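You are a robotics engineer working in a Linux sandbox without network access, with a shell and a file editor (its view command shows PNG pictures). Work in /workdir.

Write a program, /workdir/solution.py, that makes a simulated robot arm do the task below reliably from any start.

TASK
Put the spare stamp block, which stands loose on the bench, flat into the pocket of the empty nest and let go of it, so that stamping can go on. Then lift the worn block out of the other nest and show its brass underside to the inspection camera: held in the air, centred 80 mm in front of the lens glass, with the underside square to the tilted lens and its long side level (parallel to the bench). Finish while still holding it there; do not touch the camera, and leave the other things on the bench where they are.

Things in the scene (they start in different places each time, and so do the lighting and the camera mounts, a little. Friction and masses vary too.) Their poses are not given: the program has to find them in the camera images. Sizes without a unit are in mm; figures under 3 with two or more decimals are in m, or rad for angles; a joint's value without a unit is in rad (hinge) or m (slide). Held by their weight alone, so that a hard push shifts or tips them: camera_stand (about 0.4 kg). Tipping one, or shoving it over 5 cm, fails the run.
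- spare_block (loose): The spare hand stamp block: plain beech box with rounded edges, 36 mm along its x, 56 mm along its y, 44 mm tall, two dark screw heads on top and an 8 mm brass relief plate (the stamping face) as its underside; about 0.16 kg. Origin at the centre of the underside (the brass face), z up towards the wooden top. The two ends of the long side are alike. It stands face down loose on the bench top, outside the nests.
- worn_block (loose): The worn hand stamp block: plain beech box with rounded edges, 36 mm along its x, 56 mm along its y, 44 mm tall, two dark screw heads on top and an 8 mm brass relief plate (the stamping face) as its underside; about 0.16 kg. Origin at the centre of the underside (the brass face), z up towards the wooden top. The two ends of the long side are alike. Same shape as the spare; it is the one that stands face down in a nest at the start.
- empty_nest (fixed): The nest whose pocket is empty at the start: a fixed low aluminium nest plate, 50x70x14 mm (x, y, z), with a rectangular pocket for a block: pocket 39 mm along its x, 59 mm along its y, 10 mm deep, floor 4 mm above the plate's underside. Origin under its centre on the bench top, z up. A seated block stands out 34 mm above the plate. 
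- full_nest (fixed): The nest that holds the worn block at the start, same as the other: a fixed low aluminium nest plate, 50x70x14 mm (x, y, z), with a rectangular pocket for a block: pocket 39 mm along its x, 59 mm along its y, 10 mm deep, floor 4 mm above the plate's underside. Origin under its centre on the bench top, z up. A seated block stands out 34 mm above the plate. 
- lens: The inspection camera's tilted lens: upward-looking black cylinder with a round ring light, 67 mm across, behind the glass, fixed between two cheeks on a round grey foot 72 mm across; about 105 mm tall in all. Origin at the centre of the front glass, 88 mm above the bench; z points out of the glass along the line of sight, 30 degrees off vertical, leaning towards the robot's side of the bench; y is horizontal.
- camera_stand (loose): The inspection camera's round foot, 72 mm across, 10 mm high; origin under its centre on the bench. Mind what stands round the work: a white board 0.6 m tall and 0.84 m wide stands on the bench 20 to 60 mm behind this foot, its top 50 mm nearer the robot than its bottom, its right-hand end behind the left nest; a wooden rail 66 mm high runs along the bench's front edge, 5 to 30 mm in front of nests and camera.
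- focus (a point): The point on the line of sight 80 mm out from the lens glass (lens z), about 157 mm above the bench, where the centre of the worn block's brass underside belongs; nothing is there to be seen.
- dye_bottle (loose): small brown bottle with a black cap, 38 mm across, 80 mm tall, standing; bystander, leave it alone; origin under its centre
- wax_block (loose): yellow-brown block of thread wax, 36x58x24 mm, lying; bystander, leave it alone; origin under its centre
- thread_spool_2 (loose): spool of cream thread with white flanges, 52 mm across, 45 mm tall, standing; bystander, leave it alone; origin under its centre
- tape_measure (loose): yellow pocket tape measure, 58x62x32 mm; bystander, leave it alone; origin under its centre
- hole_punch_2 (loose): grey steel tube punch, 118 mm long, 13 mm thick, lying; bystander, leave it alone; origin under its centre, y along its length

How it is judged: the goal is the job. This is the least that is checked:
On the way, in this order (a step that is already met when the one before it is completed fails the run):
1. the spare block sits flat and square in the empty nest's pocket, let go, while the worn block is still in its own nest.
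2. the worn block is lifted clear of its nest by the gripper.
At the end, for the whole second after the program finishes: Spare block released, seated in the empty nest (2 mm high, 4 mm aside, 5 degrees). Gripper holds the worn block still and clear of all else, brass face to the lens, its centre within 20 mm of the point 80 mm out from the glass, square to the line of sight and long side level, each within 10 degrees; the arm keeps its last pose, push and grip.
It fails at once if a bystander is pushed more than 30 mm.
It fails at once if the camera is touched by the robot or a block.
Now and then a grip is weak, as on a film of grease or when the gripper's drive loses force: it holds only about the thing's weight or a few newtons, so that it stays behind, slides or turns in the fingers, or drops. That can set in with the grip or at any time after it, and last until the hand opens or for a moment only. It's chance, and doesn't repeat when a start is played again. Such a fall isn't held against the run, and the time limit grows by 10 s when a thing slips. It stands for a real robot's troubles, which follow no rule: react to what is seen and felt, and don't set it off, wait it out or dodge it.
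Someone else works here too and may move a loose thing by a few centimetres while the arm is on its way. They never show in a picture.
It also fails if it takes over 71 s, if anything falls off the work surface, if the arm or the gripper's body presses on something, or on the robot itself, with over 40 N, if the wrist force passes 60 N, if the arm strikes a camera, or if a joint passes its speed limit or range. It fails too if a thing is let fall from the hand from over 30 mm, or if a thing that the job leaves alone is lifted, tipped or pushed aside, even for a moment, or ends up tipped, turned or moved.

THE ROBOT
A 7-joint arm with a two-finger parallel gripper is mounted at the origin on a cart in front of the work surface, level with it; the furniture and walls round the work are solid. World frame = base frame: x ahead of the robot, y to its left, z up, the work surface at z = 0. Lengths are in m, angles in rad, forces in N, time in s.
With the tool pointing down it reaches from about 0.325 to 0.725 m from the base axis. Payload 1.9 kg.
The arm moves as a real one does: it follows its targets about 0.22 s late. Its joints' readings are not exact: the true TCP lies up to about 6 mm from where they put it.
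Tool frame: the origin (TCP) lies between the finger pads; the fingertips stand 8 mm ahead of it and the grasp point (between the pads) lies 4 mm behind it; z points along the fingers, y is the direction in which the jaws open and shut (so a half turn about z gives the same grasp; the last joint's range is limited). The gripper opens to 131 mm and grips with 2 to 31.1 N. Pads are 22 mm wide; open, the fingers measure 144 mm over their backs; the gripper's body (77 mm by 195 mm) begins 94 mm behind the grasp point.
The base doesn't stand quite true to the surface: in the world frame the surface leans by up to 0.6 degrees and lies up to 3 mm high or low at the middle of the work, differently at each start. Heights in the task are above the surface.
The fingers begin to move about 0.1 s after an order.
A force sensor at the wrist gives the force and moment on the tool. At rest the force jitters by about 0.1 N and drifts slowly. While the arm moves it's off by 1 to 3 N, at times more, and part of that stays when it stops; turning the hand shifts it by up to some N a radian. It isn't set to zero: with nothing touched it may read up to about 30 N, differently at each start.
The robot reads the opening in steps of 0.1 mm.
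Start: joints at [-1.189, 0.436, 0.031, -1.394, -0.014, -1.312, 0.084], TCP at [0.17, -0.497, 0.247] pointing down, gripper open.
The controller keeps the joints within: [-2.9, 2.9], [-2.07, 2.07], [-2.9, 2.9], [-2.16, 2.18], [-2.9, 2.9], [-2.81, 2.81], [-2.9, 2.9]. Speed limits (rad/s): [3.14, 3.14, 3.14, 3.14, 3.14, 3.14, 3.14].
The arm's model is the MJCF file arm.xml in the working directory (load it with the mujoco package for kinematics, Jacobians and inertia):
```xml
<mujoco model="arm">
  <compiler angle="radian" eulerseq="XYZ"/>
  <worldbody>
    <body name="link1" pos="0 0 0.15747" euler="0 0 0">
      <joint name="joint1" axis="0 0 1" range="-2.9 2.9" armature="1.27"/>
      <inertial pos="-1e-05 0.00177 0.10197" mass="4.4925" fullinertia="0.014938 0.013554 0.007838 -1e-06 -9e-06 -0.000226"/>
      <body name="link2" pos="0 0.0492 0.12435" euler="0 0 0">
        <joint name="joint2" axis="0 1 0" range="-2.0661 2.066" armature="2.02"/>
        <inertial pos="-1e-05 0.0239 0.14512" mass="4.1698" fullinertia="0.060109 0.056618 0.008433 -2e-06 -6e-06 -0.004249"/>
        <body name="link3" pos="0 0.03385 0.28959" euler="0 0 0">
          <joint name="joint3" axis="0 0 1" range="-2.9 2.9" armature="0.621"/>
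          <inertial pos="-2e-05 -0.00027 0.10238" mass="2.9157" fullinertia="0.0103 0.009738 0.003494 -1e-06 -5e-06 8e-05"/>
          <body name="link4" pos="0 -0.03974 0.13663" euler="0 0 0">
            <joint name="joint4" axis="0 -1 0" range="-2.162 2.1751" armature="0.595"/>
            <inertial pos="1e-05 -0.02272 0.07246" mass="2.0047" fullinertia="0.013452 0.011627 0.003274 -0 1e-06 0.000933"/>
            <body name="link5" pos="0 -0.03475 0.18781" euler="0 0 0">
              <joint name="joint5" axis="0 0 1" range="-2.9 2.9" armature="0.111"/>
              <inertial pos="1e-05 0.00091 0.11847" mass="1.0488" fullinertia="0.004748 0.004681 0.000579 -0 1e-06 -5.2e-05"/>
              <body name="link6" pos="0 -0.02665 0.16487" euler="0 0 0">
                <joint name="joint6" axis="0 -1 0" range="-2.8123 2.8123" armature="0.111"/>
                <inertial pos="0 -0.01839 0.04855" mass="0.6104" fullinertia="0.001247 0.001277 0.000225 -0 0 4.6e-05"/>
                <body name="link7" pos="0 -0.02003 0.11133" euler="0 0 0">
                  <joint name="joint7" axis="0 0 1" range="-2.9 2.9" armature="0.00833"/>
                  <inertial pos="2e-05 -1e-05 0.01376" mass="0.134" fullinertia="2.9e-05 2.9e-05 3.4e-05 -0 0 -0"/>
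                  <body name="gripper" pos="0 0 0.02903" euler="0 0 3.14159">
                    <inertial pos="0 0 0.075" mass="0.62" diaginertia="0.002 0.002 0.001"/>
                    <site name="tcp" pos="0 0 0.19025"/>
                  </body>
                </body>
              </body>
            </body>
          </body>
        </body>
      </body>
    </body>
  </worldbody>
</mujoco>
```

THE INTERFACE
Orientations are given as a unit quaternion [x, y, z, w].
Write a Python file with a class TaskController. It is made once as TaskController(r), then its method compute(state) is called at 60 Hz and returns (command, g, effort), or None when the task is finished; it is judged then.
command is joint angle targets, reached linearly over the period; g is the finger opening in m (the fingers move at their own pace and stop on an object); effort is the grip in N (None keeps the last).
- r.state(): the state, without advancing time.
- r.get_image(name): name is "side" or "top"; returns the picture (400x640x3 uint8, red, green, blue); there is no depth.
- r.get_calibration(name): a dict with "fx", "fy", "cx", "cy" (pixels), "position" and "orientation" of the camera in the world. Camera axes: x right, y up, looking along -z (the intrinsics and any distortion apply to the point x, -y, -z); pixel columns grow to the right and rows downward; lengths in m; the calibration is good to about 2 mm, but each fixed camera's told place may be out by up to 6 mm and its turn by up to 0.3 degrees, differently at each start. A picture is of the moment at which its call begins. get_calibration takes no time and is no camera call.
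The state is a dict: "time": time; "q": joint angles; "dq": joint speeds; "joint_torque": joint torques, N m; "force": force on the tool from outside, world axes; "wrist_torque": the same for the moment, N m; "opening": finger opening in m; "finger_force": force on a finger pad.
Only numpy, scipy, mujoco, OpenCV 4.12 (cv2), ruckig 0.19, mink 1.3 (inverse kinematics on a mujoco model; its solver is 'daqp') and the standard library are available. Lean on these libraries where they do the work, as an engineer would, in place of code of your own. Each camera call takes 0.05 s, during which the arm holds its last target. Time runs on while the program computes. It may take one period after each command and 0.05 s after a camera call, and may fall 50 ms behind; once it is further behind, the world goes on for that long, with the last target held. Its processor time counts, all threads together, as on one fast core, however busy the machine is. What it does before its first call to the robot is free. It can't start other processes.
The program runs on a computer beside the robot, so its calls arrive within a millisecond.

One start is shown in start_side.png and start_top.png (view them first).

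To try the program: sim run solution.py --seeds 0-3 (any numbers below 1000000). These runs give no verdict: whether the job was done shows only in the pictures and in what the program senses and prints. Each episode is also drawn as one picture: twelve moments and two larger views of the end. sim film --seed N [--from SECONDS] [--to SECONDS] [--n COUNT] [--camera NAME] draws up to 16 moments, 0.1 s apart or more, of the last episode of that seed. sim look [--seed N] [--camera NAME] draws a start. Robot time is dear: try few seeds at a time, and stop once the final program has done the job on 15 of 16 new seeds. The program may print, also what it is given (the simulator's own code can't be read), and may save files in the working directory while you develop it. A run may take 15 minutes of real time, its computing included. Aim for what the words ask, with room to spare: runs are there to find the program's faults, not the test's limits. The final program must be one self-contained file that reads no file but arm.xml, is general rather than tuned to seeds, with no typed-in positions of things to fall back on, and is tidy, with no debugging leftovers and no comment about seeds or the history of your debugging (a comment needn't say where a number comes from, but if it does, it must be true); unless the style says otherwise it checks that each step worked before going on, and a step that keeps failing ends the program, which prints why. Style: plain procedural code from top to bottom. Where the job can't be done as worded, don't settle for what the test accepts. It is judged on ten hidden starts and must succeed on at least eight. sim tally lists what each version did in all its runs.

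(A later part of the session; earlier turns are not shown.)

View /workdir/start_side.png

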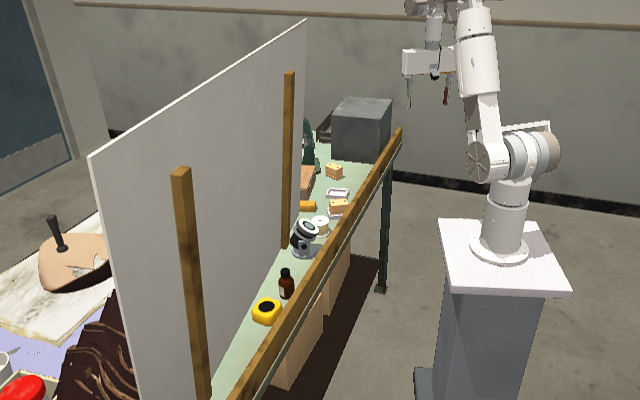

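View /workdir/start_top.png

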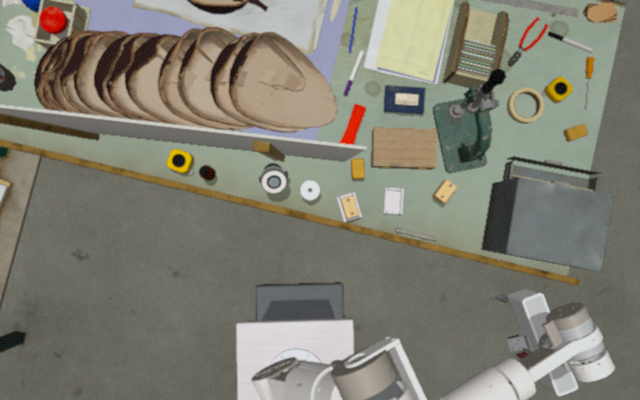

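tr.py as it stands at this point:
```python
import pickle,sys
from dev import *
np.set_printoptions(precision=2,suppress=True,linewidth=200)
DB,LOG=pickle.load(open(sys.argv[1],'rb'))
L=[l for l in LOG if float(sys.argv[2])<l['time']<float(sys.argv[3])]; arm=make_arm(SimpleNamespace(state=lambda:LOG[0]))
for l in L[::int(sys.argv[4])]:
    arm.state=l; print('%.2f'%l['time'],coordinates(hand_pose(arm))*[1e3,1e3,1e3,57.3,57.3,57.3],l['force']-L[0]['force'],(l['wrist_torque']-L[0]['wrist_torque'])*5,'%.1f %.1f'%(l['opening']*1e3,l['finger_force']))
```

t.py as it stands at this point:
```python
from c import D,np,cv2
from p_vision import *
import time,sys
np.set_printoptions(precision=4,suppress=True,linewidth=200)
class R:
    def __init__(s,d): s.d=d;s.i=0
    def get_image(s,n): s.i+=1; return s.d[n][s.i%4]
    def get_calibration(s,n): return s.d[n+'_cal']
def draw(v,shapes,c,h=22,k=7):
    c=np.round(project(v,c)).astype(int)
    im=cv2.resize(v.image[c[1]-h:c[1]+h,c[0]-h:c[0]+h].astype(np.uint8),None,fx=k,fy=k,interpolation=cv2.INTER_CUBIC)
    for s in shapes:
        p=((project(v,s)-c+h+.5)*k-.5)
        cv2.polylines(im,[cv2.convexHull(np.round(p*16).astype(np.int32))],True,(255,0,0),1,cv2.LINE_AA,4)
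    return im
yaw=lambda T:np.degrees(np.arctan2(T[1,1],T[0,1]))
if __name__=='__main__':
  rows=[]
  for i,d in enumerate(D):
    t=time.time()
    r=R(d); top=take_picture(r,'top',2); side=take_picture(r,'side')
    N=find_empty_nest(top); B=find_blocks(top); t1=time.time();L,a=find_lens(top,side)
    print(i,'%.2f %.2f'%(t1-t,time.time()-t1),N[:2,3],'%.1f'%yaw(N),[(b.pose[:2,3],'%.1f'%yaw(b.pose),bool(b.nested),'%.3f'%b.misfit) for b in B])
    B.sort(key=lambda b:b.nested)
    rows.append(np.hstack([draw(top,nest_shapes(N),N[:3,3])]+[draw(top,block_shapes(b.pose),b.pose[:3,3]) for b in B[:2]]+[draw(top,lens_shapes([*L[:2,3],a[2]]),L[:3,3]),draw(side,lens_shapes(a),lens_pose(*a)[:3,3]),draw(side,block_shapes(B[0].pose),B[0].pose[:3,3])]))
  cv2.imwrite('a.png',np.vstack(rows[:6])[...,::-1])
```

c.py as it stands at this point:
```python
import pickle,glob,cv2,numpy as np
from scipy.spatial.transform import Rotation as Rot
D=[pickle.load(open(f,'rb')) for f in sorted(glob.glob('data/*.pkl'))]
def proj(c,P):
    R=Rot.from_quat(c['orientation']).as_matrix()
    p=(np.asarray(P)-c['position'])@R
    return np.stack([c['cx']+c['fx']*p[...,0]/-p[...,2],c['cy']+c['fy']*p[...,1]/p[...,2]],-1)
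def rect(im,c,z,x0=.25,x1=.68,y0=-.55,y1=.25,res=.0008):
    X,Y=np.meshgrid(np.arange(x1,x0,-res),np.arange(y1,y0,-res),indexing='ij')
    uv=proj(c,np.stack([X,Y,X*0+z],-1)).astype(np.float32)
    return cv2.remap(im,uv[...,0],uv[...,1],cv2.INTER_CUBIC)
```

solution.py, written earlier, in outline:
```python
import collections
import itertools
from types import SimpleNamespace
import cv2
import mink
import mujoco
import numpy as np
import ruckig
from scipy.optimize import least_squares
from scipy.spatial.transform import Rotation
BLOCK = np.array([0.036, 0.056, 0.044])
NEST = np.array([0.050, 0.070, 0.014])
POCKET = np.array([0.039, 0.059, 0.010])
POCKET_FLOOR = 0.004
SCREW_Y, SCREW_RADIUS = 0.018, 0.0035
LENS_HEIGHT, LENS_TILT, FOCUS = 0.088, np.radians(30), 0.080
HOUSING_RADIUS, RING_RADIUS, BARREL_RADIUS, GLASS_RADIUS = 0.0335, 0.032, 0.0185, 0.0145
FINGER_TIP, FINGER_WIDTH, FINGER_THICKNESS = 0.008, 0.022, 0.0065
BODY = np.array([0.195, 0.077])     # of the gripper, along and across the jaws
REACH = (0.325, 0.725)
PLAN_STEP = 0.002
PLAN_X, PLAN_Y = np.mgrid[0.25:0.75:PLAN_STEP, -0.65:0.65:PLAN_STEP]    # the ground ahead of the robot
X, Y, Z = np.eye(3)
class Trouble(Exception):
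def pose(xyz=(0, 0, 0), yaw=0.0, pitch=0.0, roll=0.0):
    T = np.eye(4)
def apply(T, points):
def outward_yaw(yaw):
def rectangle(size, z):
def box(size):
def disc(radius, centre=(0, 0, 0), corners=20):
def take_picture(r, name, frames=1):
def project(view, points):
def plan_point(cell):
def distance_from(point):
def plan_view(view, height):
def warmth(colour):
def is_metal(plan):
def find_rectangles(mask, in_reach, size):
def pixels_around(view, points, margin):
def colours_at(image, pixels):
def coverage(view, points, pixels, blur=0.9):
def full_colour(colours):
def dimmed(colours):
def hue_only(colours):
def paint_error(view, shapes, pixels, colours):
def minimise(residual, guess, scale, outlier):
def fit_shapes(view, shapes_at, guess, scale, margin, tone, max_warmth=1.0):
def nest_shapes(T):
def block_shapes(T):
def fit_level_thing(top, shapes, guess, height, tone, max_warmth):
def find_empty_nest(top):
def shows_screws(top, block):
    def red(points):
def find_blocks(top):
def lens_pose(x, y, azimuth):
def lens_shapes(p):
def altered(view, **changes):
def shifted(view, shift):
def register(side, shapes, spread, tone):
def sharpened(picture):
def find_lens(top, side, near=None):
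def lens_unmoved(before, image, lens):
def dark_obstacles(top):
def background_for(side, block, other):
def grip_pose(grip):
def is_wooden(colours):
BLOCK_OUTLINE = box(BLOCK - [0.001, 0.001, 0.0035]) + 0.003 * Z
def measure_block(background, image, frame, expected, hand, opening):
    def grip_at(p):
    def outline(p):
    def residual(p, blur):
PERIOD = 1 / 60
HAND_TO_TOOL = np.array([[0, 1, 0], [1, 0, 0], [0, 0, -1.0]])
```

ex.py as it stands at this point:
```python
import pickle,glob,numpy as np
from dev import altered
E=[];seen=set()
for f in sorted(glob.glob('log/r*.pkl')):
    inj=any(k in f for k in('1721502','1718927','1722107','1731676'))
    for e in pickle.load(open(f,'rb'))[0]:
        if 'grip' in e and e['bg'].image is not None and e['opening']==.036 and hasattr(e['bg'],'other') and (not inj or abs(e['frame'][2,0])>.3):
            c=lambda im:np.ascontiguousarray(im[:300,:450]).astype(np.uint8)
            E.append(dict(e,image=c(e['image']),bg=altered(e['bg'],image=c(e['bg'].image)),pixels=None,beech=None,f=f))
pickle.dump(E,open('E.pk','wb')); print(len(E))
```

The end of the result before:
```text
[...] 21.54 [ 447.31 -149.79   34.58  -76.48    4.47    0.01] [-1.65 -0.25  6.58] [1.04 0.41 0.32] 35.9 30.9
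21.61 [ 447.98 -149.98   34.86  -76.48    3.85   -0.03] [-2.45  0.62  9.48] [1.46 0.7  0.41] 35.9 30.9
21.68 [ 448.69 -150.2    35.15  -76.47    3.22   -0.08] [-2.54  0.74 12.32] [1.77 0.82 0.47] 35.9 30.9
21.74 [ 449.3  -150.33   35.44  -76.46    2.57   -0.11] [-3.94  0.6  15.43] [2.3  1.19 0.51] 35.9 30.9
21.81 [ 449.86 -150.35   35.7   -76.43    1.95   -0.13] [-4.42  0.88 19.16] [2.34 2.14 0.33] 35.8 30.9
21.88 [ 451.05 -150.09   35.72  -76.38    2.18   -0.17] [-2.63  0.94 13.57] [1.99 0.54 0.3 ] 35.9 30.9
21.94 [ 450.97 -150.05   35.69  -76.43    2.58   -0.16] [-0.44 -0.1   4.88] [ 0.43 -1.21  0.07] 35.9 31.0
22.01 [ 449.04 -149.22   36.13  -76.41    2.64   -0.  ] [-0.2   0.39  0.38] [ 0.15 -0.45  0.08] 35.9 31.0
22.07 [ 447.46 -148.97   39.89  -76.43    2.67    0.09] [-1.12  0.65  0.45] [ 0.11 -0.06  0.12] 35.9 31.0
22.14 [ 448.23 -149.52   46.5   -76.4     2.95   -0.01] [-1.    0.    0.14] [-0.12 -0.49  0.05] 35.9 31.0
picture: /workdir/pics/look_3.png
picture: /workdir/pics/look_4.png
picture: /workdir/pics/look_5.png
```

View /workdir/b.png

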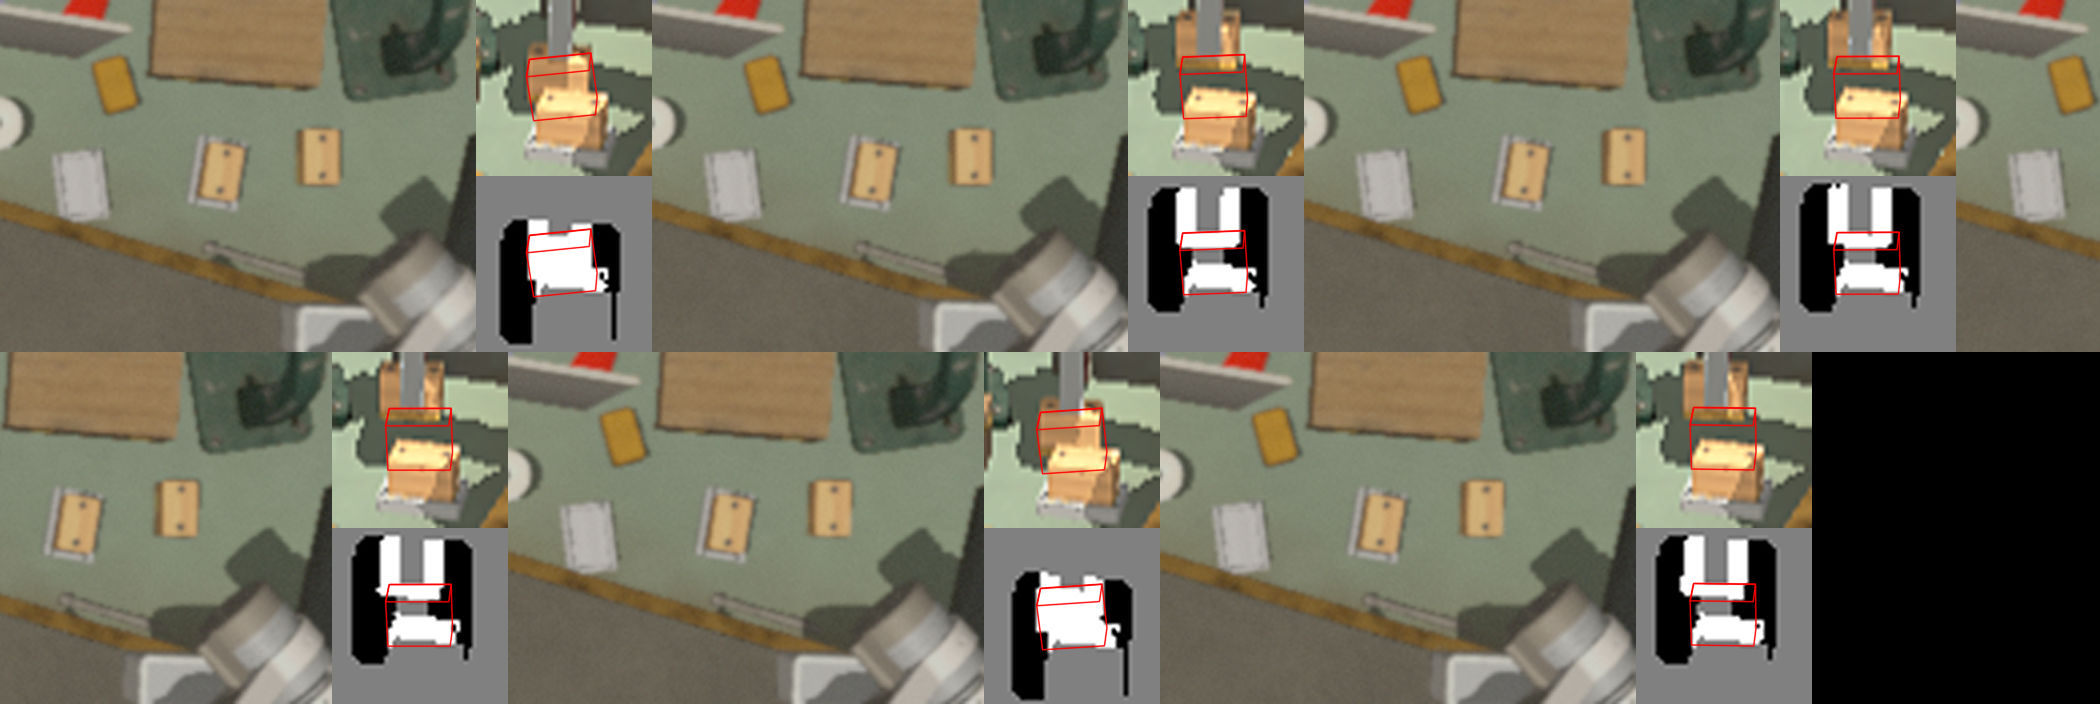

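```bash
cd /workdir && python tr.py log/r1799223315958.pkl 4.2 8.3 3; cat > n.py <<'E'
import pickle,sys
from dev import *
from t import draw
DB,LOG=pickle.load(open(sys.argv[1],'rb'))
top=altered(DB[0]['top'],image=DB[0]['top'].image.astype(np.float32))
N=find_empty_nest(top); print(coordinates(N)*[1e3,1e3,1e3,57.3,1,1])
cv2.imwrite('a.png',np.hstack([draw(top,s,N[:3,3],24,14) for s in ([],nest_shapes(N)+[apply(N,rectangle(POCKET,.014))])])[...,::-1])
E
python n.py log/r1799223315958.pkl
```

View /workdir/a.png

```text
4.21 [ 450.63 -156.84   19.6   -76.52    0.      0.  ] [0. 0. 0.] [0. 0. 0.] 0.5 0.0
4.26 [ 450.64 -156.85   18.81  -76.52    0.      0.  ] [ 0.09 -0.39 -0.32] [-0.02 -0.02 -0.  ] 0.5 0.0
4.31 [ 450.63 -156.84   18.    -76.52    0.      0.  ] [ 0.31 -0.1  -0.59] [ 0.01  0.01 -0.02] 0.5 0.0
4.36 [ 450.64 -156.84   17.2   -76.52    0.      0.  ] [-0.06  0.19 -1.03] [-0.    0.04  0.  ] 0.5 0.0
4.41 [ 450.64 -156.84   16.41  -76.52    0.      0.  ] [-0.16 -0.1  -0.01] [-0.05  0.01 -0.03] 0.5 0.0
4.46 [ 450.63 -156.84   15.6   -76.52    0.      0.  ] [ 0.17 -0.45 -0.16] [-0.03 -0.02 -0.  ] 0.5 0.0
4.51 [ 450.64 -156.84   14.8   -76.52    0.      0.  ] [ 0.04 -0.35 -0.34] [-0.02 -0.   -0.  ] 0.5 0.0
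4.56 [ 450.63 -156.84   14.    -76.52   -0.      0.  ] [-0.19 -0.31  0.  ] [-0.02  0.03 -0.01] 0.5 0.0
4.61 [ 450.63 -156.84   13.21  -76.52    0.      0.  ] [-0.2   0.13 -0.03] [ 0.02 -0.   -0.02] 0.5 0.0
4.66 [ 450.63 -156.84   12.4   -76.52    0.      0.  ] [-0.44  0.25  0.13] [-0.    0.03 -0.02] 0.5 0.0
4.71 [ 450.63 -156.86   11.6   -76.52   -0.     -0.  ] [-0.33  0.07  0.15] [-0.03  0.01 -0.03] 0.5 0.0
4.76 [ 450.61 -156.89   10.81  -76.53   -0.     -0.  ] [-0.33  0.48 -0.32] [-0.02  0.   -0.  ] 0.5 0.0
4.81 [ 450.6  -156.9    10.01  -76.53   -0.     -0.  ] [-0.27 -0.4  -0.03] [-0.    0.04 -0.  ] 0.5 0.0
4.86 [ 450.6  -156.89    9.22  -76.52   -0.01   -0.  ] [-0.14  0.28  2.97] [ 0.2  -0.01 -0.01] 0.5 1.7
4.91 [ 450.63 -156.9     9.19  -76.54   -0.     -0.  ] [-1.15  1.04  7.05] [ 1.27  0.8  -0.03] 0.5 3.9
4.96 [ 450.64 -156.91    9.17  -76.53   -0.02   -0.01] [-2.11  1.24  8.44] [ 1.72  2.65 -0.04] 0.5 4.1
5.01 [ 450.63 -156.91    9.16  -76.53   -0.01   -0.01] [-1.81  1.49  9.23] [1.75 1.98 0.03] 0.5 4.9
5.06 [ 450.63 -156.9     9.22  -76.53   -0.01   -0.01] [-1.22  0.77  4.1 ] [ 0.92  1.18 -0.  ] 0.5 2.3
5.11 [ 450.61 -156.9     9.3   -76.52   -0.     -0.01] [-0.48 -0.13  0.87] [ 0.19  0.15 -0.03] 0.5 0.6
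5.16 [ 450.27 -156.8     9.54  -76.53   -0.04    0.01] [-0.4   0.11 -0.18] [ 0.01  0.02 -0.02] 0.5 0.0
5.21 [ 449.87 -156.73   10.06  -76.53   -0.09    0.04] [-0.75 -0.25  0.09] [ 0.01  0.06 -0.01] 0.5 0.0
5.26 [ 450.01 -156.77   10.63  -76.52   -0.07    0.02] [ 0.19 -0.42  0.11] [-0.06 -0.04 -0.  ] 0.5 0.0
5.31 [ 449.85 -156.7    10.98  -76.52   -0.08    0.03] [-0.19  0.02 -0.42] [ 0.01  0.03 -0.01] 0.5 0.0
5.36 [ 449.9  -156.74   11.25  -76.53   -0.08    0.03] [ 0.09  0.04 -0.1 ] [0.01 0.01 0.01] 0.5 0.0
5.41 [ 450.07 -156.8    11.52  -76.53   -0.06    0.02] [ 0.18 -0.17 -0.25] [-0.02 -0.01 -0.02] 0.5 0.0
5.46 [ 450.21 -156.8    11.72  -76.52   -0.04    0.01] [ 0.08  0.11 -0.29] [-0.01 -0.01 -0.  ] 0.5 0.0
5.51 [ 450.29 -156.82   11.85  -76.52   -0.03    0.01] [ 0.05 -0.09 -0.3 ] [ 0.01 -0.01 -0.01] 0.5 0.0
5.56 [ 450.33 -156.86   11.94  -76.53   -0.03    0.  ] [-0.11 -0.09 -0.4 ] [0.   0.01 0.01] 0.5 0.0
5.61 [ 450.38 -156.86   12.02  -76.53   -0.03    0.  ] [-0.05 -0.12 -0.41] [-0.01  0.   -0.  ] 0.5 0.0
5.66 [ 450.48 -156.86   12.08  -76.52   -0.02    0.  ] [-0.16 -0.02 -0.35] [-0.02  0.03 -0.01] 0.5 0.0
5.71 [ 450.7  -156.98   12.18  -76.5    -0.01   -0.  ] [ 0.05 -0.13 -0.11] [ 0.06 -0.01  0.01] 0.5 0.0
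5.76 [ 450.95 -157.49   12.4   -76.49    0.01   -0.02] [ 0.07 -0.09 -0.31] [ 0.03  0.02 -0.  ] 0.5 0.0
5.81 [ 451.21 -158.25   12.66  -76.51    0.04   -0.03] [-0.24  0.01 -0.09] [-0.01  0.04 -0.02] 0.5 0.0
5.86 [ 451.49 -159.01   12.86  -76.51    0.06   -0.05] [-0.32  0.15 -0.57] [-0.01  0.01 -0.02] 0.5 0.0
5.91 [ 451.68 -159.74   12.84  -76.51    0.06   -0.05] [-0.    0.33 -0.44] [ 0.02  0.01 -0.02] 0.5 0.0
5.96 [ 451.73 -160.53   12.72  -76.52    0.05   -0.04] [-0.3  -0.14 -0.13] [0.04 0.03 0.02] 0.5 0.0
6.01 [ 451.79 -161.34   12.6   -76.53    0.03   -0.03] [-0.25  0.2  -0.15] [-0.   -0.01  0.01] 0.5 0.0
6.06 [ 451.83 -161.72   12.5   -76.52    0.01    0.03] [-0.39  1.45  1.  ] [1.54 0.14 0.11] 0.5 0.7
6.11 [ 451.86 -161.74   12.5   -76.48   -0.03    0.08] [-0.93  2.09  2.05] [2.21 0.73 0.09] 0.5 1.1
6.16 [ 451.87 -161.75   12.44  -76.49   -0.03    0.09] [-0.77  2.53  2.28] [2.64 0.53 0.08] 0.5 1.3
6.21 [ 451.88 -161.73   12.42  -76.52   -0.03    0.07] [-0.89  2.02  1.82] [1.93 0.84 0.09] 0.5 1.0
6.26 [ 451.88 -161.65   12.15  -76.58    0.      0.  ] [-0.34  0.6   0.53] [0.44 0.23 0.02] 0.5 0.3
6.31 [ 451.55 -160.7    11.76  -76.61    0.01   -0.04] [-0.01 -0.   -0.21] [-0.19 -0.11 -0.01] 0.5 0.0
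6.36 [ 450.56 -158.21   11.62  -76.6    -0.04   -0.01] [-0.35  0.25 -1.3 ] [-0.06  0.04 -0.  ] 0.5 0.0
6.41 [ 450.14 -155.35   11.74  -76.53   -0.04    0.01] [-0.21  0.16 -0.99] [0.08 0.03 0.01] 0.5 0.0
6.46 [ 449.86 -153.23   11.93  -76.48   -0.02    0.  ] [-0.03 -0.03 -0.91] [ 0.02 -0.03  0.  ] 0.5 0.0
6.51 [ 449.55 -151.94   12.08  -76.48   -0.01   -0.01] [ 0.17 -0.24  0.12] [0.03 0.   0.03] 0.5 0.0
6.56 [ 449.34 -151.04   12.14  -76.48   -0.01   -0.01] [ 0.01 -0.1  -0.11] [-0.03  0.02  0.01] 0.5 0.0
6.61 [ 449.23 -150.4    12.18  -76.47   -0.     -0.02] [-0.07 -0.07 -0.27] [-0.02 -0.01 -0.01] 0.5 0.0
6.66 [ 449.12 -150.03   12.19  -76.48    0.     -0.02] [-0.09 -0.39 -0.11] [-0.02 -0.   -0.01] 0.5 0.0
6.71 [ 449.02 -149.83   12.19  -76.5     0.     -0.01] [-0.11 -0.35 -0.  ] [-0.01  0.01 -0.01] 0.5 0.0
6.76 [ 448.96 -149.66   12.19  -76.51    0.     -0.01] [-0.23 -0.16 -0.32] [-0.04  0.01 -0.01] 0.5 0.0
6.81 [ 448.91 -149.56   12.18  -76.51   -0.     -0.01] [-0.06 -0.29 -0.12] [-0.02 -0.05 -0.02] 0.5 0.0
6.86 [ 448.86 -149.54   12.2   -76.52   -0.     -0.01] [-0.11 -0.19  0.06] [ 0.01 -0.01 -0.02] 0.5 0.0
6.91 [ 448.9  -149.52   12.21  -76.53   -0.     -0.01] [ 0.21 -0.25 -0.2 ] [-0.06 -0.02 -0.01] 0.5 0.0
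6.96 [ 448.91 -149.35   12.19  -76.54   -0.     -0.01] [-0.25 -0.11 -0.13] [-0.02  0.01  0.01] 0.5 0.0
7.01 [ 449.3  -149.15   12.35  -76.54    0.01   -0.01] [-0.15 -0.18 -1.01] [-0.    0.06  0.01] 0.5 0.0
7.06 [ 450.22 -149.07   12.65  -76.53    0.05   -0.03] [ 0.02 -0.15 -0.65] [-0.04  0.02 -0.02] 0.5 0.0
7.11 [ 451.1  -148.91   12.72  -76.53    0.07   -0.04] [-0.22 -0.42 -0.17] [-0.04 -0.04 -0.02] 0.5 0.0
7.16 [ 451.76 -148.69   12.61  -76.53    0.05   -0.03] [-0.18  0.24 -0.08] [-0.06 -0.   -0.02] 0.5 0.0
7.21 [ 452.43 -148.49   12.5   -76.52    0.03   -0.02] [-0.46  0.03 -0.35] [-0.04 -0.02 -0.  ] 0.5 0.0
7.26 [ 453.19 -148.3    12.42  -76.52    0.03   -0.02] [-0.09  0.27 -0.51] [-0.01  0.03 -0.02] 0.5 0.0
7.31 [ 453.97 -148.09   12.36  -76.52    0.02   -0.01] [-0.47 -0.39 -0.63] [-0.04  0.02 -0.  ] 0.5 0.0
7.36 [ 454.73 -147.88   12.3   -76.53    0.01   -0.01] [-0.34  0.32 -0.43] [-0.02  0.05  0.  ] 0.5 0.0
7.41 [ 455.5  -147.69   12.26  -76.53    0.01   -0.  ] [-0.25 -0.09 -0.32] [-0.02  0.02 -0.02] 0.5 0.0
7.46 [ 456.3  -147.5    12.23  -76.52    0.     -0.  ] [-0.68 -0.33 -0.38] [0.01 0.01 0.01] 0.5 0.0
7.51 [ 457.09 -147.3    12.21  -76.53    0.     -0.  ] [ 0.12 -0.08 -0.25] [-0.03 -0.02 -0.  ] 0.5 0.0
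7.56 [ 457.88 -147.11   12.2   -76.52   -0.      0.  ] [-0.11 -0.02 -0.54] [-0. -0. -0.] 0.5 0.0
7.61 [ 458.67 -146.91   12.19  -76.53   -0.      0.  ] [-0.06 -0.2  -0.13] [0.03 0.01 0.03] 0.5 0.0
7.66 [ 459.48 -146.72   12.19  -76.53   -0.      0.  ] [-0.5  -0.26 -0.1 ] [-0.01  0.   -0.01] 0.5 0.0
7.71 [ 460.27 -146.52   12.18  -76.53   -0.      0.  ] [-0.25 -0.52  0.18] [ 0.01 -0.01 -0.01] 0.5 0.0
7.76 [ 461.07 -146.33   12.18  -76.53   -0.      0.  ] [ 0.01 -0.17 -0.05] [ 0.01 -0.05 -0.02] 0.5 0.0
7.81 [ 461.87 -146.14   12.18  -76.53   -0.      0.  ] [-0.06 -0.32 -0.07] [ 0.01 -0.02 -0.02] 0.5 0.0
7.86 [ 462.67 -145.95   12.17  -76.53   -0.      0.  ] [-0.16 -0.16  0.22] [-0.01 -0.03 -0.02] 0.5 0.0
7.91 [ 463.47 -145.75   12.17  -76.52   -0.      0.  ] [-0.06  0.01 -0.45] [ 0.02 -0.02 -0.01] 0.5 0.0
7.96 [ 464.27 -145.56   12.17  -76.53   -0.      0.  ] [-0.03  0.17 -0.28] [-0.02 -0.   -0.02] 0.5 0.0
8.01 [ 464.45 -145.51   12.13  -76.54   -0.08    0.02] [-0.73 -0.53  0.46] [-0.45  0.88 -0.01] 0.5 0.5
8.06 [ 464.49 -145.52   12.13  -76.54   -0.17    0.04] [-1.89 -0.5   2.02] [-0.16  1.88  0.04] 0.5 0.9
8.11 [ 464.48 -145.52   12.11  -76.55   -0.16    0.04] [-1.67 -0.43  0.7 ] [-0.26  1.54  0.02] 0.5 0.7
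8.16 [ 464.47 -145.52   12.05  -76.53   -0.13    0.02] [-1.11 -0.49  0.73] [-0.53  1.09 -0.  ] 0.5 0.6
8.21 [ 464.38 -145.35   12.39  -76.53   -0.06    0.03] [-0.43 -0.27 -0.98] [-0.08  0.17 -0.03] 0.5 0.1
8.26 [ 464.18 -145.18   14.04  -76.51   -0.03    0.03] [-0.58 -0.8  -0.91] [-0.02 -0.03 -0.01] 0.5 0.0
nest misfit 0.11
[ 450.5951 -156.8648    0.      -76.4924    0.        0.    ]
```

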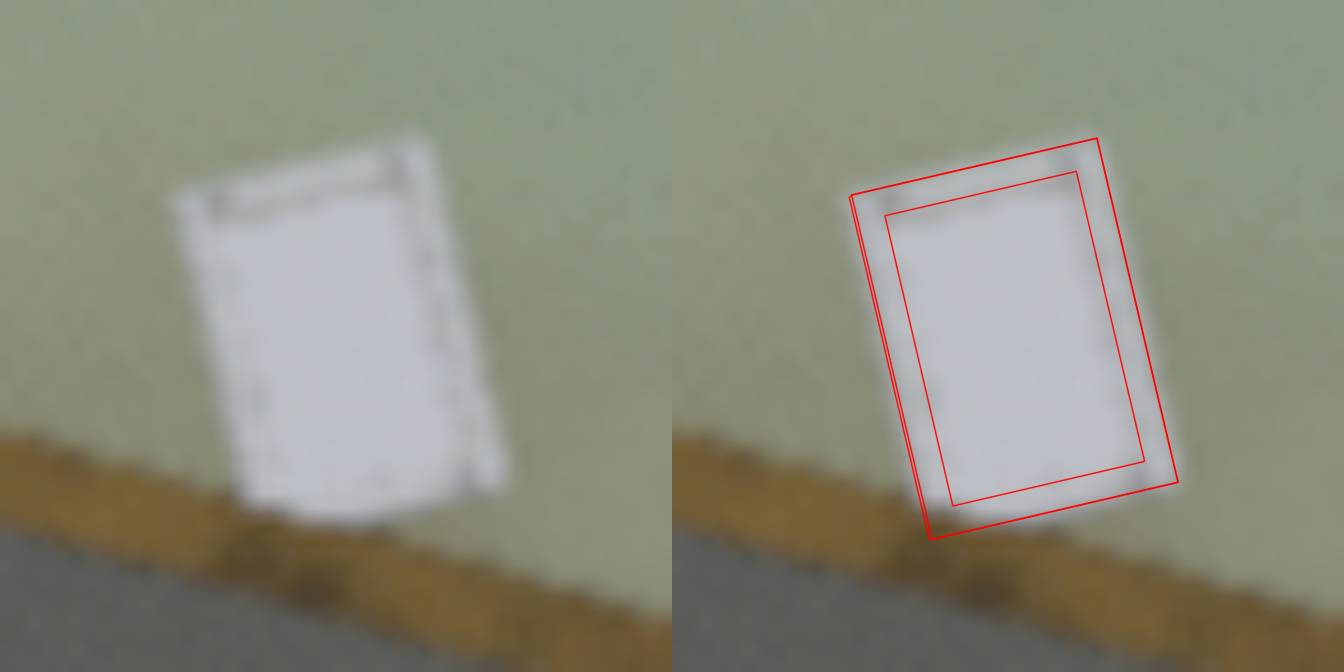

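```bash
cd /workdir && sed -n 28,44p p_job.py; sed -n 190,226p p_job.py; cat > rg.py <<'E'
from c import D
import glob,pickle,sys,time
from solution import *
from t import R,draw
np.set_printoptions(precision=1,suppress=True,linewidth=200)
V=[(take_picture(R(d),'top',3),take_picture(R(d),'side')) for d in D]
fl=lambda v: altered(v,image=v.image.astype(np.float32))
for f in sorted(glob.glob('log/r*.pkl')):
    try:
        e=pickle.load(open(f,'rb'))[0][0]; V.append((fl(e['top']),fl(e['side'])))
    except Exception as x: pass
U=[];seen=set()
for v in V:
    k=tuple(np.round(v[0].position,5))
    if k not in seen: seen.add(k);U.append(v)
out=[]
for i,(top,side) in enumerate(U):
    B=find_blocks(top); sp=[b.pose for b in B if not b.nested][0]; wo=[b.pose for b in B if b.nested][0]
    sh=lambda s:(s.position-side.position)@side.axes[:,:2]*1e3
    a=register(side, block_shapes(sp)[:2], 0.024, dimmed)
    pair=sorted([block_shapes(sp)[:2],nest_shapes(wo@pose(-POCKET_FLOOR*Z))[:1]+block_shapes(wo)[:2]],key=lambda s:-np.linalg.norm(s[0][0]-side.position))
    t=time.time(); b=register(side, pair[0]+pair[1], 0.024, dimmed); t=time.time()-t
    pair=sorted([block_shapes(sp)[:2],block_shapes(wo)[:2]],key=lambda s:-np.linalg.norm(s[0][0]-side.position))
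    c=register(side, pair[0]+pair[1], 0.024, dimmed)
    L,l=find_lens(top,b); l2=register(side,lens_shapes([*L[:2,3],np.arctan2(-L[1,2],-L[0,2])]),0.024,full_colour)
    print(i,'spare',sh(a),'both+nest',sh(b),'both',sh(c),'lens',sh(l),sh(l2),'%.2f'%t)
E
python rg.py
```

```text


def survey(arm):
    """Find everything while the arm is still out of the way."""
    top, side = take_picture(arm.r, "top", 3), take_picture(arm.r, "side")
    blocks = find_blocks(top)
    DBG.append(dict(top=top,side=side)) #DBG
    spare = next((b.pose for b in blocks if not b.nested), None)
    worn = next((b.pose for b in blocks if b.nested), None)
    if spare is None or worn is None:
        raise Trouble(f"the {'spare' if spare is None else 'worn'} block cannot be found")
    side = register(side, block_shapes(spare)[:2], 0.024, dimmed)
    return SimpleNamespace(nest=find_empty_nest(top), spare=spare, worn=worn, side=side,
                           lens=find_lens(top, side)[0], obstacles=dark_obstacles(top),
                           background=None, free_spot=None, doubted=None)




def seat(arm, scene):
    """Dip the held block's near end into the pocket, draw it to the wall, level it, set it down."""
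    nest = scene.nest

    def hand_at(y, z, pitch):
        return hand_for(arm, nest @ pose((0, y, z), pitch=pitch) @ pose(BLOCK[1] / 2 * Y))

    def near_edge(hand):
        return within(nest, hand @ grip_pose(arm.grip) @ pose(-BLOCK[1] / 2 * Y))

    y = -POCKET[1] / 2 + 0.007
    yield from rise(arm)
    yield from move(arm, hand_at(y, CARRY_HEIGHT - GRIP_HEIGHT - 0.004, LEAN))
    yield from check_grip(arm, scene)
    yield from move(arm, hand_at(y, NEST[2] + 0.010, LEAN))
    contact = yield from feel(arm, -0.026 * Z, 0.013)
    print('%.1f dip'%arm.state['time'],contact is not None and near_edge(contact)*1e3) #DBG
    if contact is None or near_edge(contact)[2] > NEST[2] - 0.002:
        raise Trouble("the block's end did not go into the pocket")
    z = near_edge(contact)[2] + 0.0025
    yield from move(arm, hand_at(y, z, LEAN), GENTLE)
    contact = yield from feel(arm, -0.016 * nest[:3, 1], 0.008)
    print('%.1f wall'%arm.state['time'],contact is not None and near_edge(contact)*1e3) #DBG
    if contact is None:
        raise Trouble("the block did not meet the pocket's end wall")
    overhang = 0.0045 * np.tan(LEAN)    # the leaning end meets the rim, about 4.5 mm above its edge
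    y = near_edge(contact)[1] - overhang + (POCKET[1] - BLOCK[1]) / 2
    yield from move(arm, hand_at(y + overhang / 2, z, LEAN), GENTLE)
    yield from move(arm, hand_at(y, z, 0.0), 0.045)
    contact = yield from feel(arm, -0.014 * Z, 0.008)
    print('%.1f floor'%arm.state['time'],contact is not None and near_edge(contact)*1e3) #DBG
    if contact is None or near_edge(contact)[2] > min(z - 0.001, NEST[2] - 0.004):
        raise Trouble("the block did not come down on the pocket's floor")
    yield from release(arm)

0 spare [-3.9  8.7] both+nest [-6.7  8.5] both [-6.1  8.4] lens [-5.7  5.3] [-5.7  5.3] 0.10
1 spare [ 0.5 -4.4] both+nest [ 1.1 -5.3] both [ 1.  -5.4] lens [ 1.6 -4. ] [11.9 26.6] 0.10
2 spare [-1.4 -0.2] both+nest [-2.6  0.2] both [-1.7  0.2] lens [0.9 0.5] [1.  0.6] 0.08
3 spare [9.5 1.5] both+nest [9.2 1. ] both [9.4 1.2] lens [6.3 0.5] [6.3 0.5] 0.09
4 spare [ 4.8 13.1] both+nest [ 2.2 12. ] both [ 2.5 11.9] lens [2.3 7.3] [2.3 7.3] 0.13
5 spare [-3.   1.8] both+nest [-4.3  2. ] both [-3.5  1.8] lens [0.4 0.9] [0.5 0.9] 0.09
6 spare [3.1 4.8] both+nest [-1.4  3.5] both [1.  3.6] lens [1.  0.7] [0.9 0.8] 0.11
7 spare [-0.3  2.4] both+nest [-1.   2.2] both [-0.5  2.4] lens [ 0.4 -1.1] [ 0.1 -1.3] 0.08
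8 spare [-2.3 -7.2] both+nest [-4.9 -6.6] both [-3.7 -6.7] lens [-0.3  0.9] [-2.1 -5.9] 0.10
9 spare [2.1 5.7] both+nest [0.6 5.5] both [0.8 5.3] lens [0.9 3.7] [0.9 3.6] 0.10
10 spare [-0.2 12.9] both+nest [-0.6 11.9] both [-0.6 12.1] lens [-3.1 11.3] [-3.1 11.4] 0.08
11 spare [20.6 -0.8] both+nest [20.1 -0.8] both [20.1 -0.5] lens [18.   0.6] [18.   0.6] 0.08
12 spare [-1.6  7.1] both+nest [-3.5  5.9] both [-3.3  5.9] lens [3.4 6. ] [-2.6  2. ] 0.12
13 spare [-7.  -1.3] both+nest [-9.1 -1.5] both [-8.2 -1.5] lens [-7.5 -2.4] [-7.5 -2.3] 0.11
14 spare [ 5.  -3.7] both+nest [ 4.1 -3.7] both [ 4.4 -3.7] lens [ 1.5 -2.6] [ 1.5 -2.5] 0.09
15 spare [-11.3   0.3] both+nest [-14.7   0.7] both [-12.9   0.2] lens [-12.    0.1] [-12.    0.2] 0.10
16 spare [ 9.5 -2.5] both+nest [ 9.3 -2.6] both [ 9.2 -2.6] lens [8.8 0. ] [ 8.7 -0. ] 0.08
17 spare [0.8 2.9] both+nest [0.5 2.9] both [0.5 2.8] lens [-0.6  3.3] [-0.6  3.2] 0.08
18 spare [ 4.6 -1.3] both+nest [ 2.2 -0.9] both [ 2.  -0.3] lens [-0.4  1.2] [-0.4  1.2] 0.10
19 spare [ 7.  -5.8] both+nest [ 7.2 -7. ] both [ 7.1 -6.4] lens [  6.5 -10.2] [  6.5 -10.3] 0.08
20 spare [8.4 3.5] both+nest [5.9 4.2] both [6.5 4.3] lens [5.6 3.9] [5.6 3.9] 0.09
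21 spare [-0.4  2.5] both+nest [-2.   3.3] both [-0.8  3.3] lens [2.9 4.5] [ 5.5 10.4] 0.10
22 spare [-12.5   8. ] both+nest [-12.3   7.2] both [-12.2   7. ] lens [-9.   3.5] [-9.1  3.4] 0.08
23 spare [-10.4  -2.7] both+nest [-10.8  -3.5] both [-10.4  -3.5] lens [-12.1  -5.7] [-12.1  -5.7] 0.09
24 spare [11.  -0.7] both+nest [  7.  -15.7] both [9.9 0.9] lens [ 6.1 -8.6] [12.1  2.3] 0.11
25 spare [-1.4  5.2] both+nest [-4.5  5.5] both [-2.8  5.2] lens [0.8 9.2] [-0.9  2.7] 0.09
26 spare [-4.1  4.9] both+nest [-6.4  5.5] both [-4.9  5.3] lens [-1.   5.7] [-1.   5.6] 0.10
27 spare [-2.9  6.2] both+nest [-3.   6.2] both [-3.   6.2] lens [-3.5  5.6] [-3.5  5.7] 0.08
28 spare [1.2 1.1] both+nest [0.9 0.7] both [0.9 0.9] lens [-0.2 -2.3] [12.2 30.1] 0.10
29 spare [-7.1 -7.6] both+nest [-9.2 -6.3] both [-8.4 -6.4] lens [-5.4 -6.5] [-5.4 -6.5] 0.12
30 spare [ 3.8 -0.8] both+nest [ 3.8 -1.6] both [ 3.8 -1.6] lens [ 4.4 -0.7] [ 4.4 -0.7] 0.09
31 spare [8.1 6. ] both+nest [6.  5.8] both [6.3 5.7] lens [5.9 1.1] [5.9 1.1] 0.09
32 spare [7.1 0.7] both+nest [5.7 0.6] both [6.2 0.6] lens [ 6.6 -1.7] [ 6.5 -1.8] 0.11
33 spare [2.8 4.2] both+nest [2.8 3.6] both [2.7 3.7] lens [4.  6.3] [4.1 6.5] 0.09
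34 spare [ 0.4 18.7] both+nest [ 1.6 -5.7] both [ 1.6 -5.6] lens [ 1.4 -2. ] [ 1.4 -2. ] 0.08
35 spare [2.4 3.5] both+nest [1.9 3.1] both [1.8 3.2] lens [0.2 4.5] [0.2 4.6] 0.08
```

```bash
cd /workdir && python - <<'E'
s=open('rg.py').read()
s=s[:s.index("out=[]")]+'''
def reg(side,shapes,spread,tone,n=9):
    pixels, colours = pixels_around(side, np.vstack(shapes), 4)
    colours = tone(colours)
    grid = np.array(list(itertools.product(np.linspace(-spread, spread, n), repeat=2)))
    cost=np.array([np.square(paint_error(shifted(side, g), shapes, pixels, colours)).sum() for g in grid])
    guess=grid[cost.argmin()]
    shift, _ = fit_shapes(side, lambda shift: [s - side.axes[:, :2] @ shift for s in shapes], guess, np.full(2, 0.003), 2, tone)
    far=np.linalg.norm(grid-shift,axis=1)>spread/2
    return shifted(side, shift),cost[far].min()/cost.min()
def beech(c): return 100.*(is_wooden(c+1)&(warmth(c+1)<0.46))[:,None]
for i,(top,side) in enumerate(U):
    B=find_blocks(top); sp=[b.pose for b in B if not b.nested][0]; wo=[b.pose for b in B if b.nested][0]
    sh=lambda s:(s.position-side.position)@side.axes[:,:2]*1e3
    pair=sorted([block_shapes(sp)[:2],block_shapes(wo)[:2]],key=lambda s:-np.linalg.norm(s[0][0]-side.position))
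    o=[]
    for tone in (dimmed,hue_only,beech):
        c,m=reg(side,pair[0]+pair[1],0.024,tone); o+=[sh(c),'%.2f'%m,'|']
        if tone is dimmed: b=c
    L,l=find_lens(top,b); l2,m=reg(b,lens_shapes([*L[:2,3],np.arctan2(-L[1,2],-L[0,2])]),0.008,full_colour)
    print(i,*o,'lens',sh(l),sh(l2),'%.2f'%m)
'''
open('rg2.py','w').write(s)
E
python rg2.py
```

```text
0 [-6.1  8.4] 1.21 | [-6.8  8.6] 1.19 | [-6.6  8.2] 1.53 | lens [-5.7  5.4] [-5.7  5.3] 1.98
1 [ 1.  -5.4] 1.33 | [ 1.4 -6.7] 1.31 | [ 1.5 -6.5] 1.56 | lens [ 1.6 -4. ] [ 1.6 -4.1] 1.23
2 [-1.7  0.2] 1.43 | [-2.  -0.9] 1.12 | [-1.4 -0.6] 1.35 | lens [1.  0.6] [1.  0.5] 1.94
3 [9.4 1.2] 1.39 | [ 9.2 -0.5] 1.27 | [ 9.3 -0.5] 1.34 | lens [6.3 0.5] [6.3 0.5] 1.56
4 [ 2.5 11.9] 1.25 | [ 1.2 12.9] 1.10 | [ 1.7 11.8] 1.45 | lens [2.3 7.3] [2.3 7.3] 1.66
5 [-3.5  1.8] 1.19 | [-4.3  1.9] 1.04 | [-3.3  2.2] 1.28 | lens [0.5 1. ] [0.4 0.9] 1.71
6 [1.  3.6] 1.08 | [-2.5  2.6] 1.02 | [-0.2  3.1] 1.24 | lens [1.  0.7] [0.9 0.7] 1.34
7 [-0.5  2.4] 1.34 | [-1.   0.6] 1.22 | [-0.8  2.1] 1.21 | lens [ 0.4 -1.1] [ 0.2 -1.2] 1.52
8 [-3.7 -6.7] 1.21 | [-4.6 -7.1] 1.09 | [-3.4 -7.7] 1.20 | lens [-2.  -5.6] [-2.1 -5.8] 1.22
9 [0.8 5.3] 1.35 | [0.2 4.9] 1.18 | [0.6 4.5] 1.55 | lens [0.9 3.7] [0.9 3.7] 1.82
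10 [-0.6 12.1] 1.72 | [-0.6 10.1] 1.73 | [-0.3 10.2] 1.70 | lens [-3.1 11.3] [-3.1 11.4] 1.44
11 [20.1 -0.5] 1.25 | [19.1 -1.6] 1.21 | [19.6 -2.3] 1.22 | lens [18.   0.6] [18.   0.6] 1.50
12 [-3.3  5.9] 1.33 | [-3.6  6.3] 1.11 | [-2.7  5.2] 1.42 | lens [-2.5  2.2] [-2.5  2.2] 1.26
13 [-8.2 -1.5] 1.29 | [-8.9 -2. ] 1.18 | [-7.6 -2.1] 1.33 | lens [-7.5 -2.4] [-7.5 -2.4] 1.78
14 [ 4.4 -3.7] 1.25 | [  3.7 -12.4] 1.10 | [  3.  -16.7] 1.14 | lens [ 1.5 -2.6] [ 1.5 -2.5] 1.21
15 [-12.9   0.2] 1.36 | [-13.7  -0.4] 1.35 | [-13.3   0.3] 1.69 | lens [-12.    0.2] [-12.    0.2] 1.50
16 [ 9.2 -2.6] 1.12 | [ 9.1 -4. ] 1.23 | [ 9.3 -3.9] 1.36 | lens [8.8 0.1] [8.8 0.1] 1.44
17 [0.5 2.8] 1.23 | [0.3 0.9] 1.45 | [0.7 2.2] 1.20 | lens [-0.6  3.3] [-0.6  3.3] 1.71
18 [ 2.  -0.3] 1.12 | [-1.4  2.4] 1.06 | [ 2.3 -1. ] 1.16 | lens [-0.4  1.2] [-0.4  1.2] 1.90
19 [ 7.1 -6.4] 1.28 | [ 7.9 -8.5] 1.04 | [  7.1 -16.9] 1.19 | lens [  6.5 -10.3] [  6.5 -10.3] 1.42
20 [6.5 4.3] 1.11 | [-23.3  20.8] 1.00 | [6.  3.4] 1.10 | lens [5.6 3.9] [5.6 3.8] 1.49
21 [-0.8  3.3] 1.17 | [-2.6  3.6] 1.11 | [-2.5  2.3] 1.35 | lens [ 5.5 10.8] [2.9 4.5] 1.06
22 [-12.2   7. ] 1.56 | [-12.1   5.6] 2.09 | [-12.6   7.2] 1.10 | lens [-9.   3.5] [-9.1  3.5] 1.59
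23 [-10.4  -3.5] 1.58 | [-10.3  -5.6] 1.84 | [-11.1 -10.8] 1.96 | lens [-12.1  -5.7] [-12.1  -5.7] 1.28
24 [9.9 0.9] 1.04 | [-18.7  18.7] 1.04 | [9.7 0.4] 1.06 | lens [12.1  2.3] [12.1  2.2] 2.25
25 [-2.8  5.2] 1.19 | [-5.7  6.8] 1.08 | [-2.4  3.3] 1.22 | lens [-1.1  2.5] [-1.   2.6] 1.55
26 [-4.9  5.3] 1.25 | [-6.   5.2] 1.21 | [-5.7  4.5] 1.54 | lens [-1.   5.7] [-1.   5.6] 1.94
27 [-3.   6.2] 1.24 | [-3.4  4.8] 1.85 | [-2.7  5.5] 1.82 | lens [-3.5  5.6] [-3.5  5.6] 1.92
28 [0.9 0.9] 1.87 | [0.8 0.4] 1.35 | [1.  0.6] 1.22 | lens [-0.1 -2. ] [-0.1 -2.2] 1.27
29 [-8.4 -6.4] 1.31 | [-9.2 -5.6] 1.11 | [-6.5 -8.1] 1.36 | lens [-5.4 -6.5] [-5.4 -6.5] 1.65
30 [ 3.8 -1.6] 1.42 | [ 4.1 -4.6] 1.20 | [ 4.1 -4. ] 1.29 | lens [ 4.4 -0.7] [ 4.4 -0.8] 1.80
31 [6.3 5.7] 1.13 | [4.7 5.6] 1.01 | [5.1 5.6] 1.23 | lens [5.9 1.1] [5.8 1. ] 1.51
32 [6.2 0.6] 1.13 | [-36.4  17.8] 1.00 | [ 6.3 -0.7] 1.19 | lens [ 6.5 -1.8] [ 6.5 -1.8] 1.76
33 [2.7 3.7] 1.47 | [2.8 2.2] 1.31 | [3.1 2. ] 1.46 | lens [4.  6.2] [4.1 6.5] 1.98
34 [ 1.6 -5.6] 1.27 | [ 1.6 -5.5] 1.30 | [ 1.7 -8.6] 1.92 | lens [ 1.4 -2. ] [ 1.4 -2. ] 1.66
35 [1.8 3.2] 1.37 | [1.9 1.6] 1.77 | [2.1 2. ] 1.58 | lens [0.1 4.5] [0.2 4.6] 1.54
```

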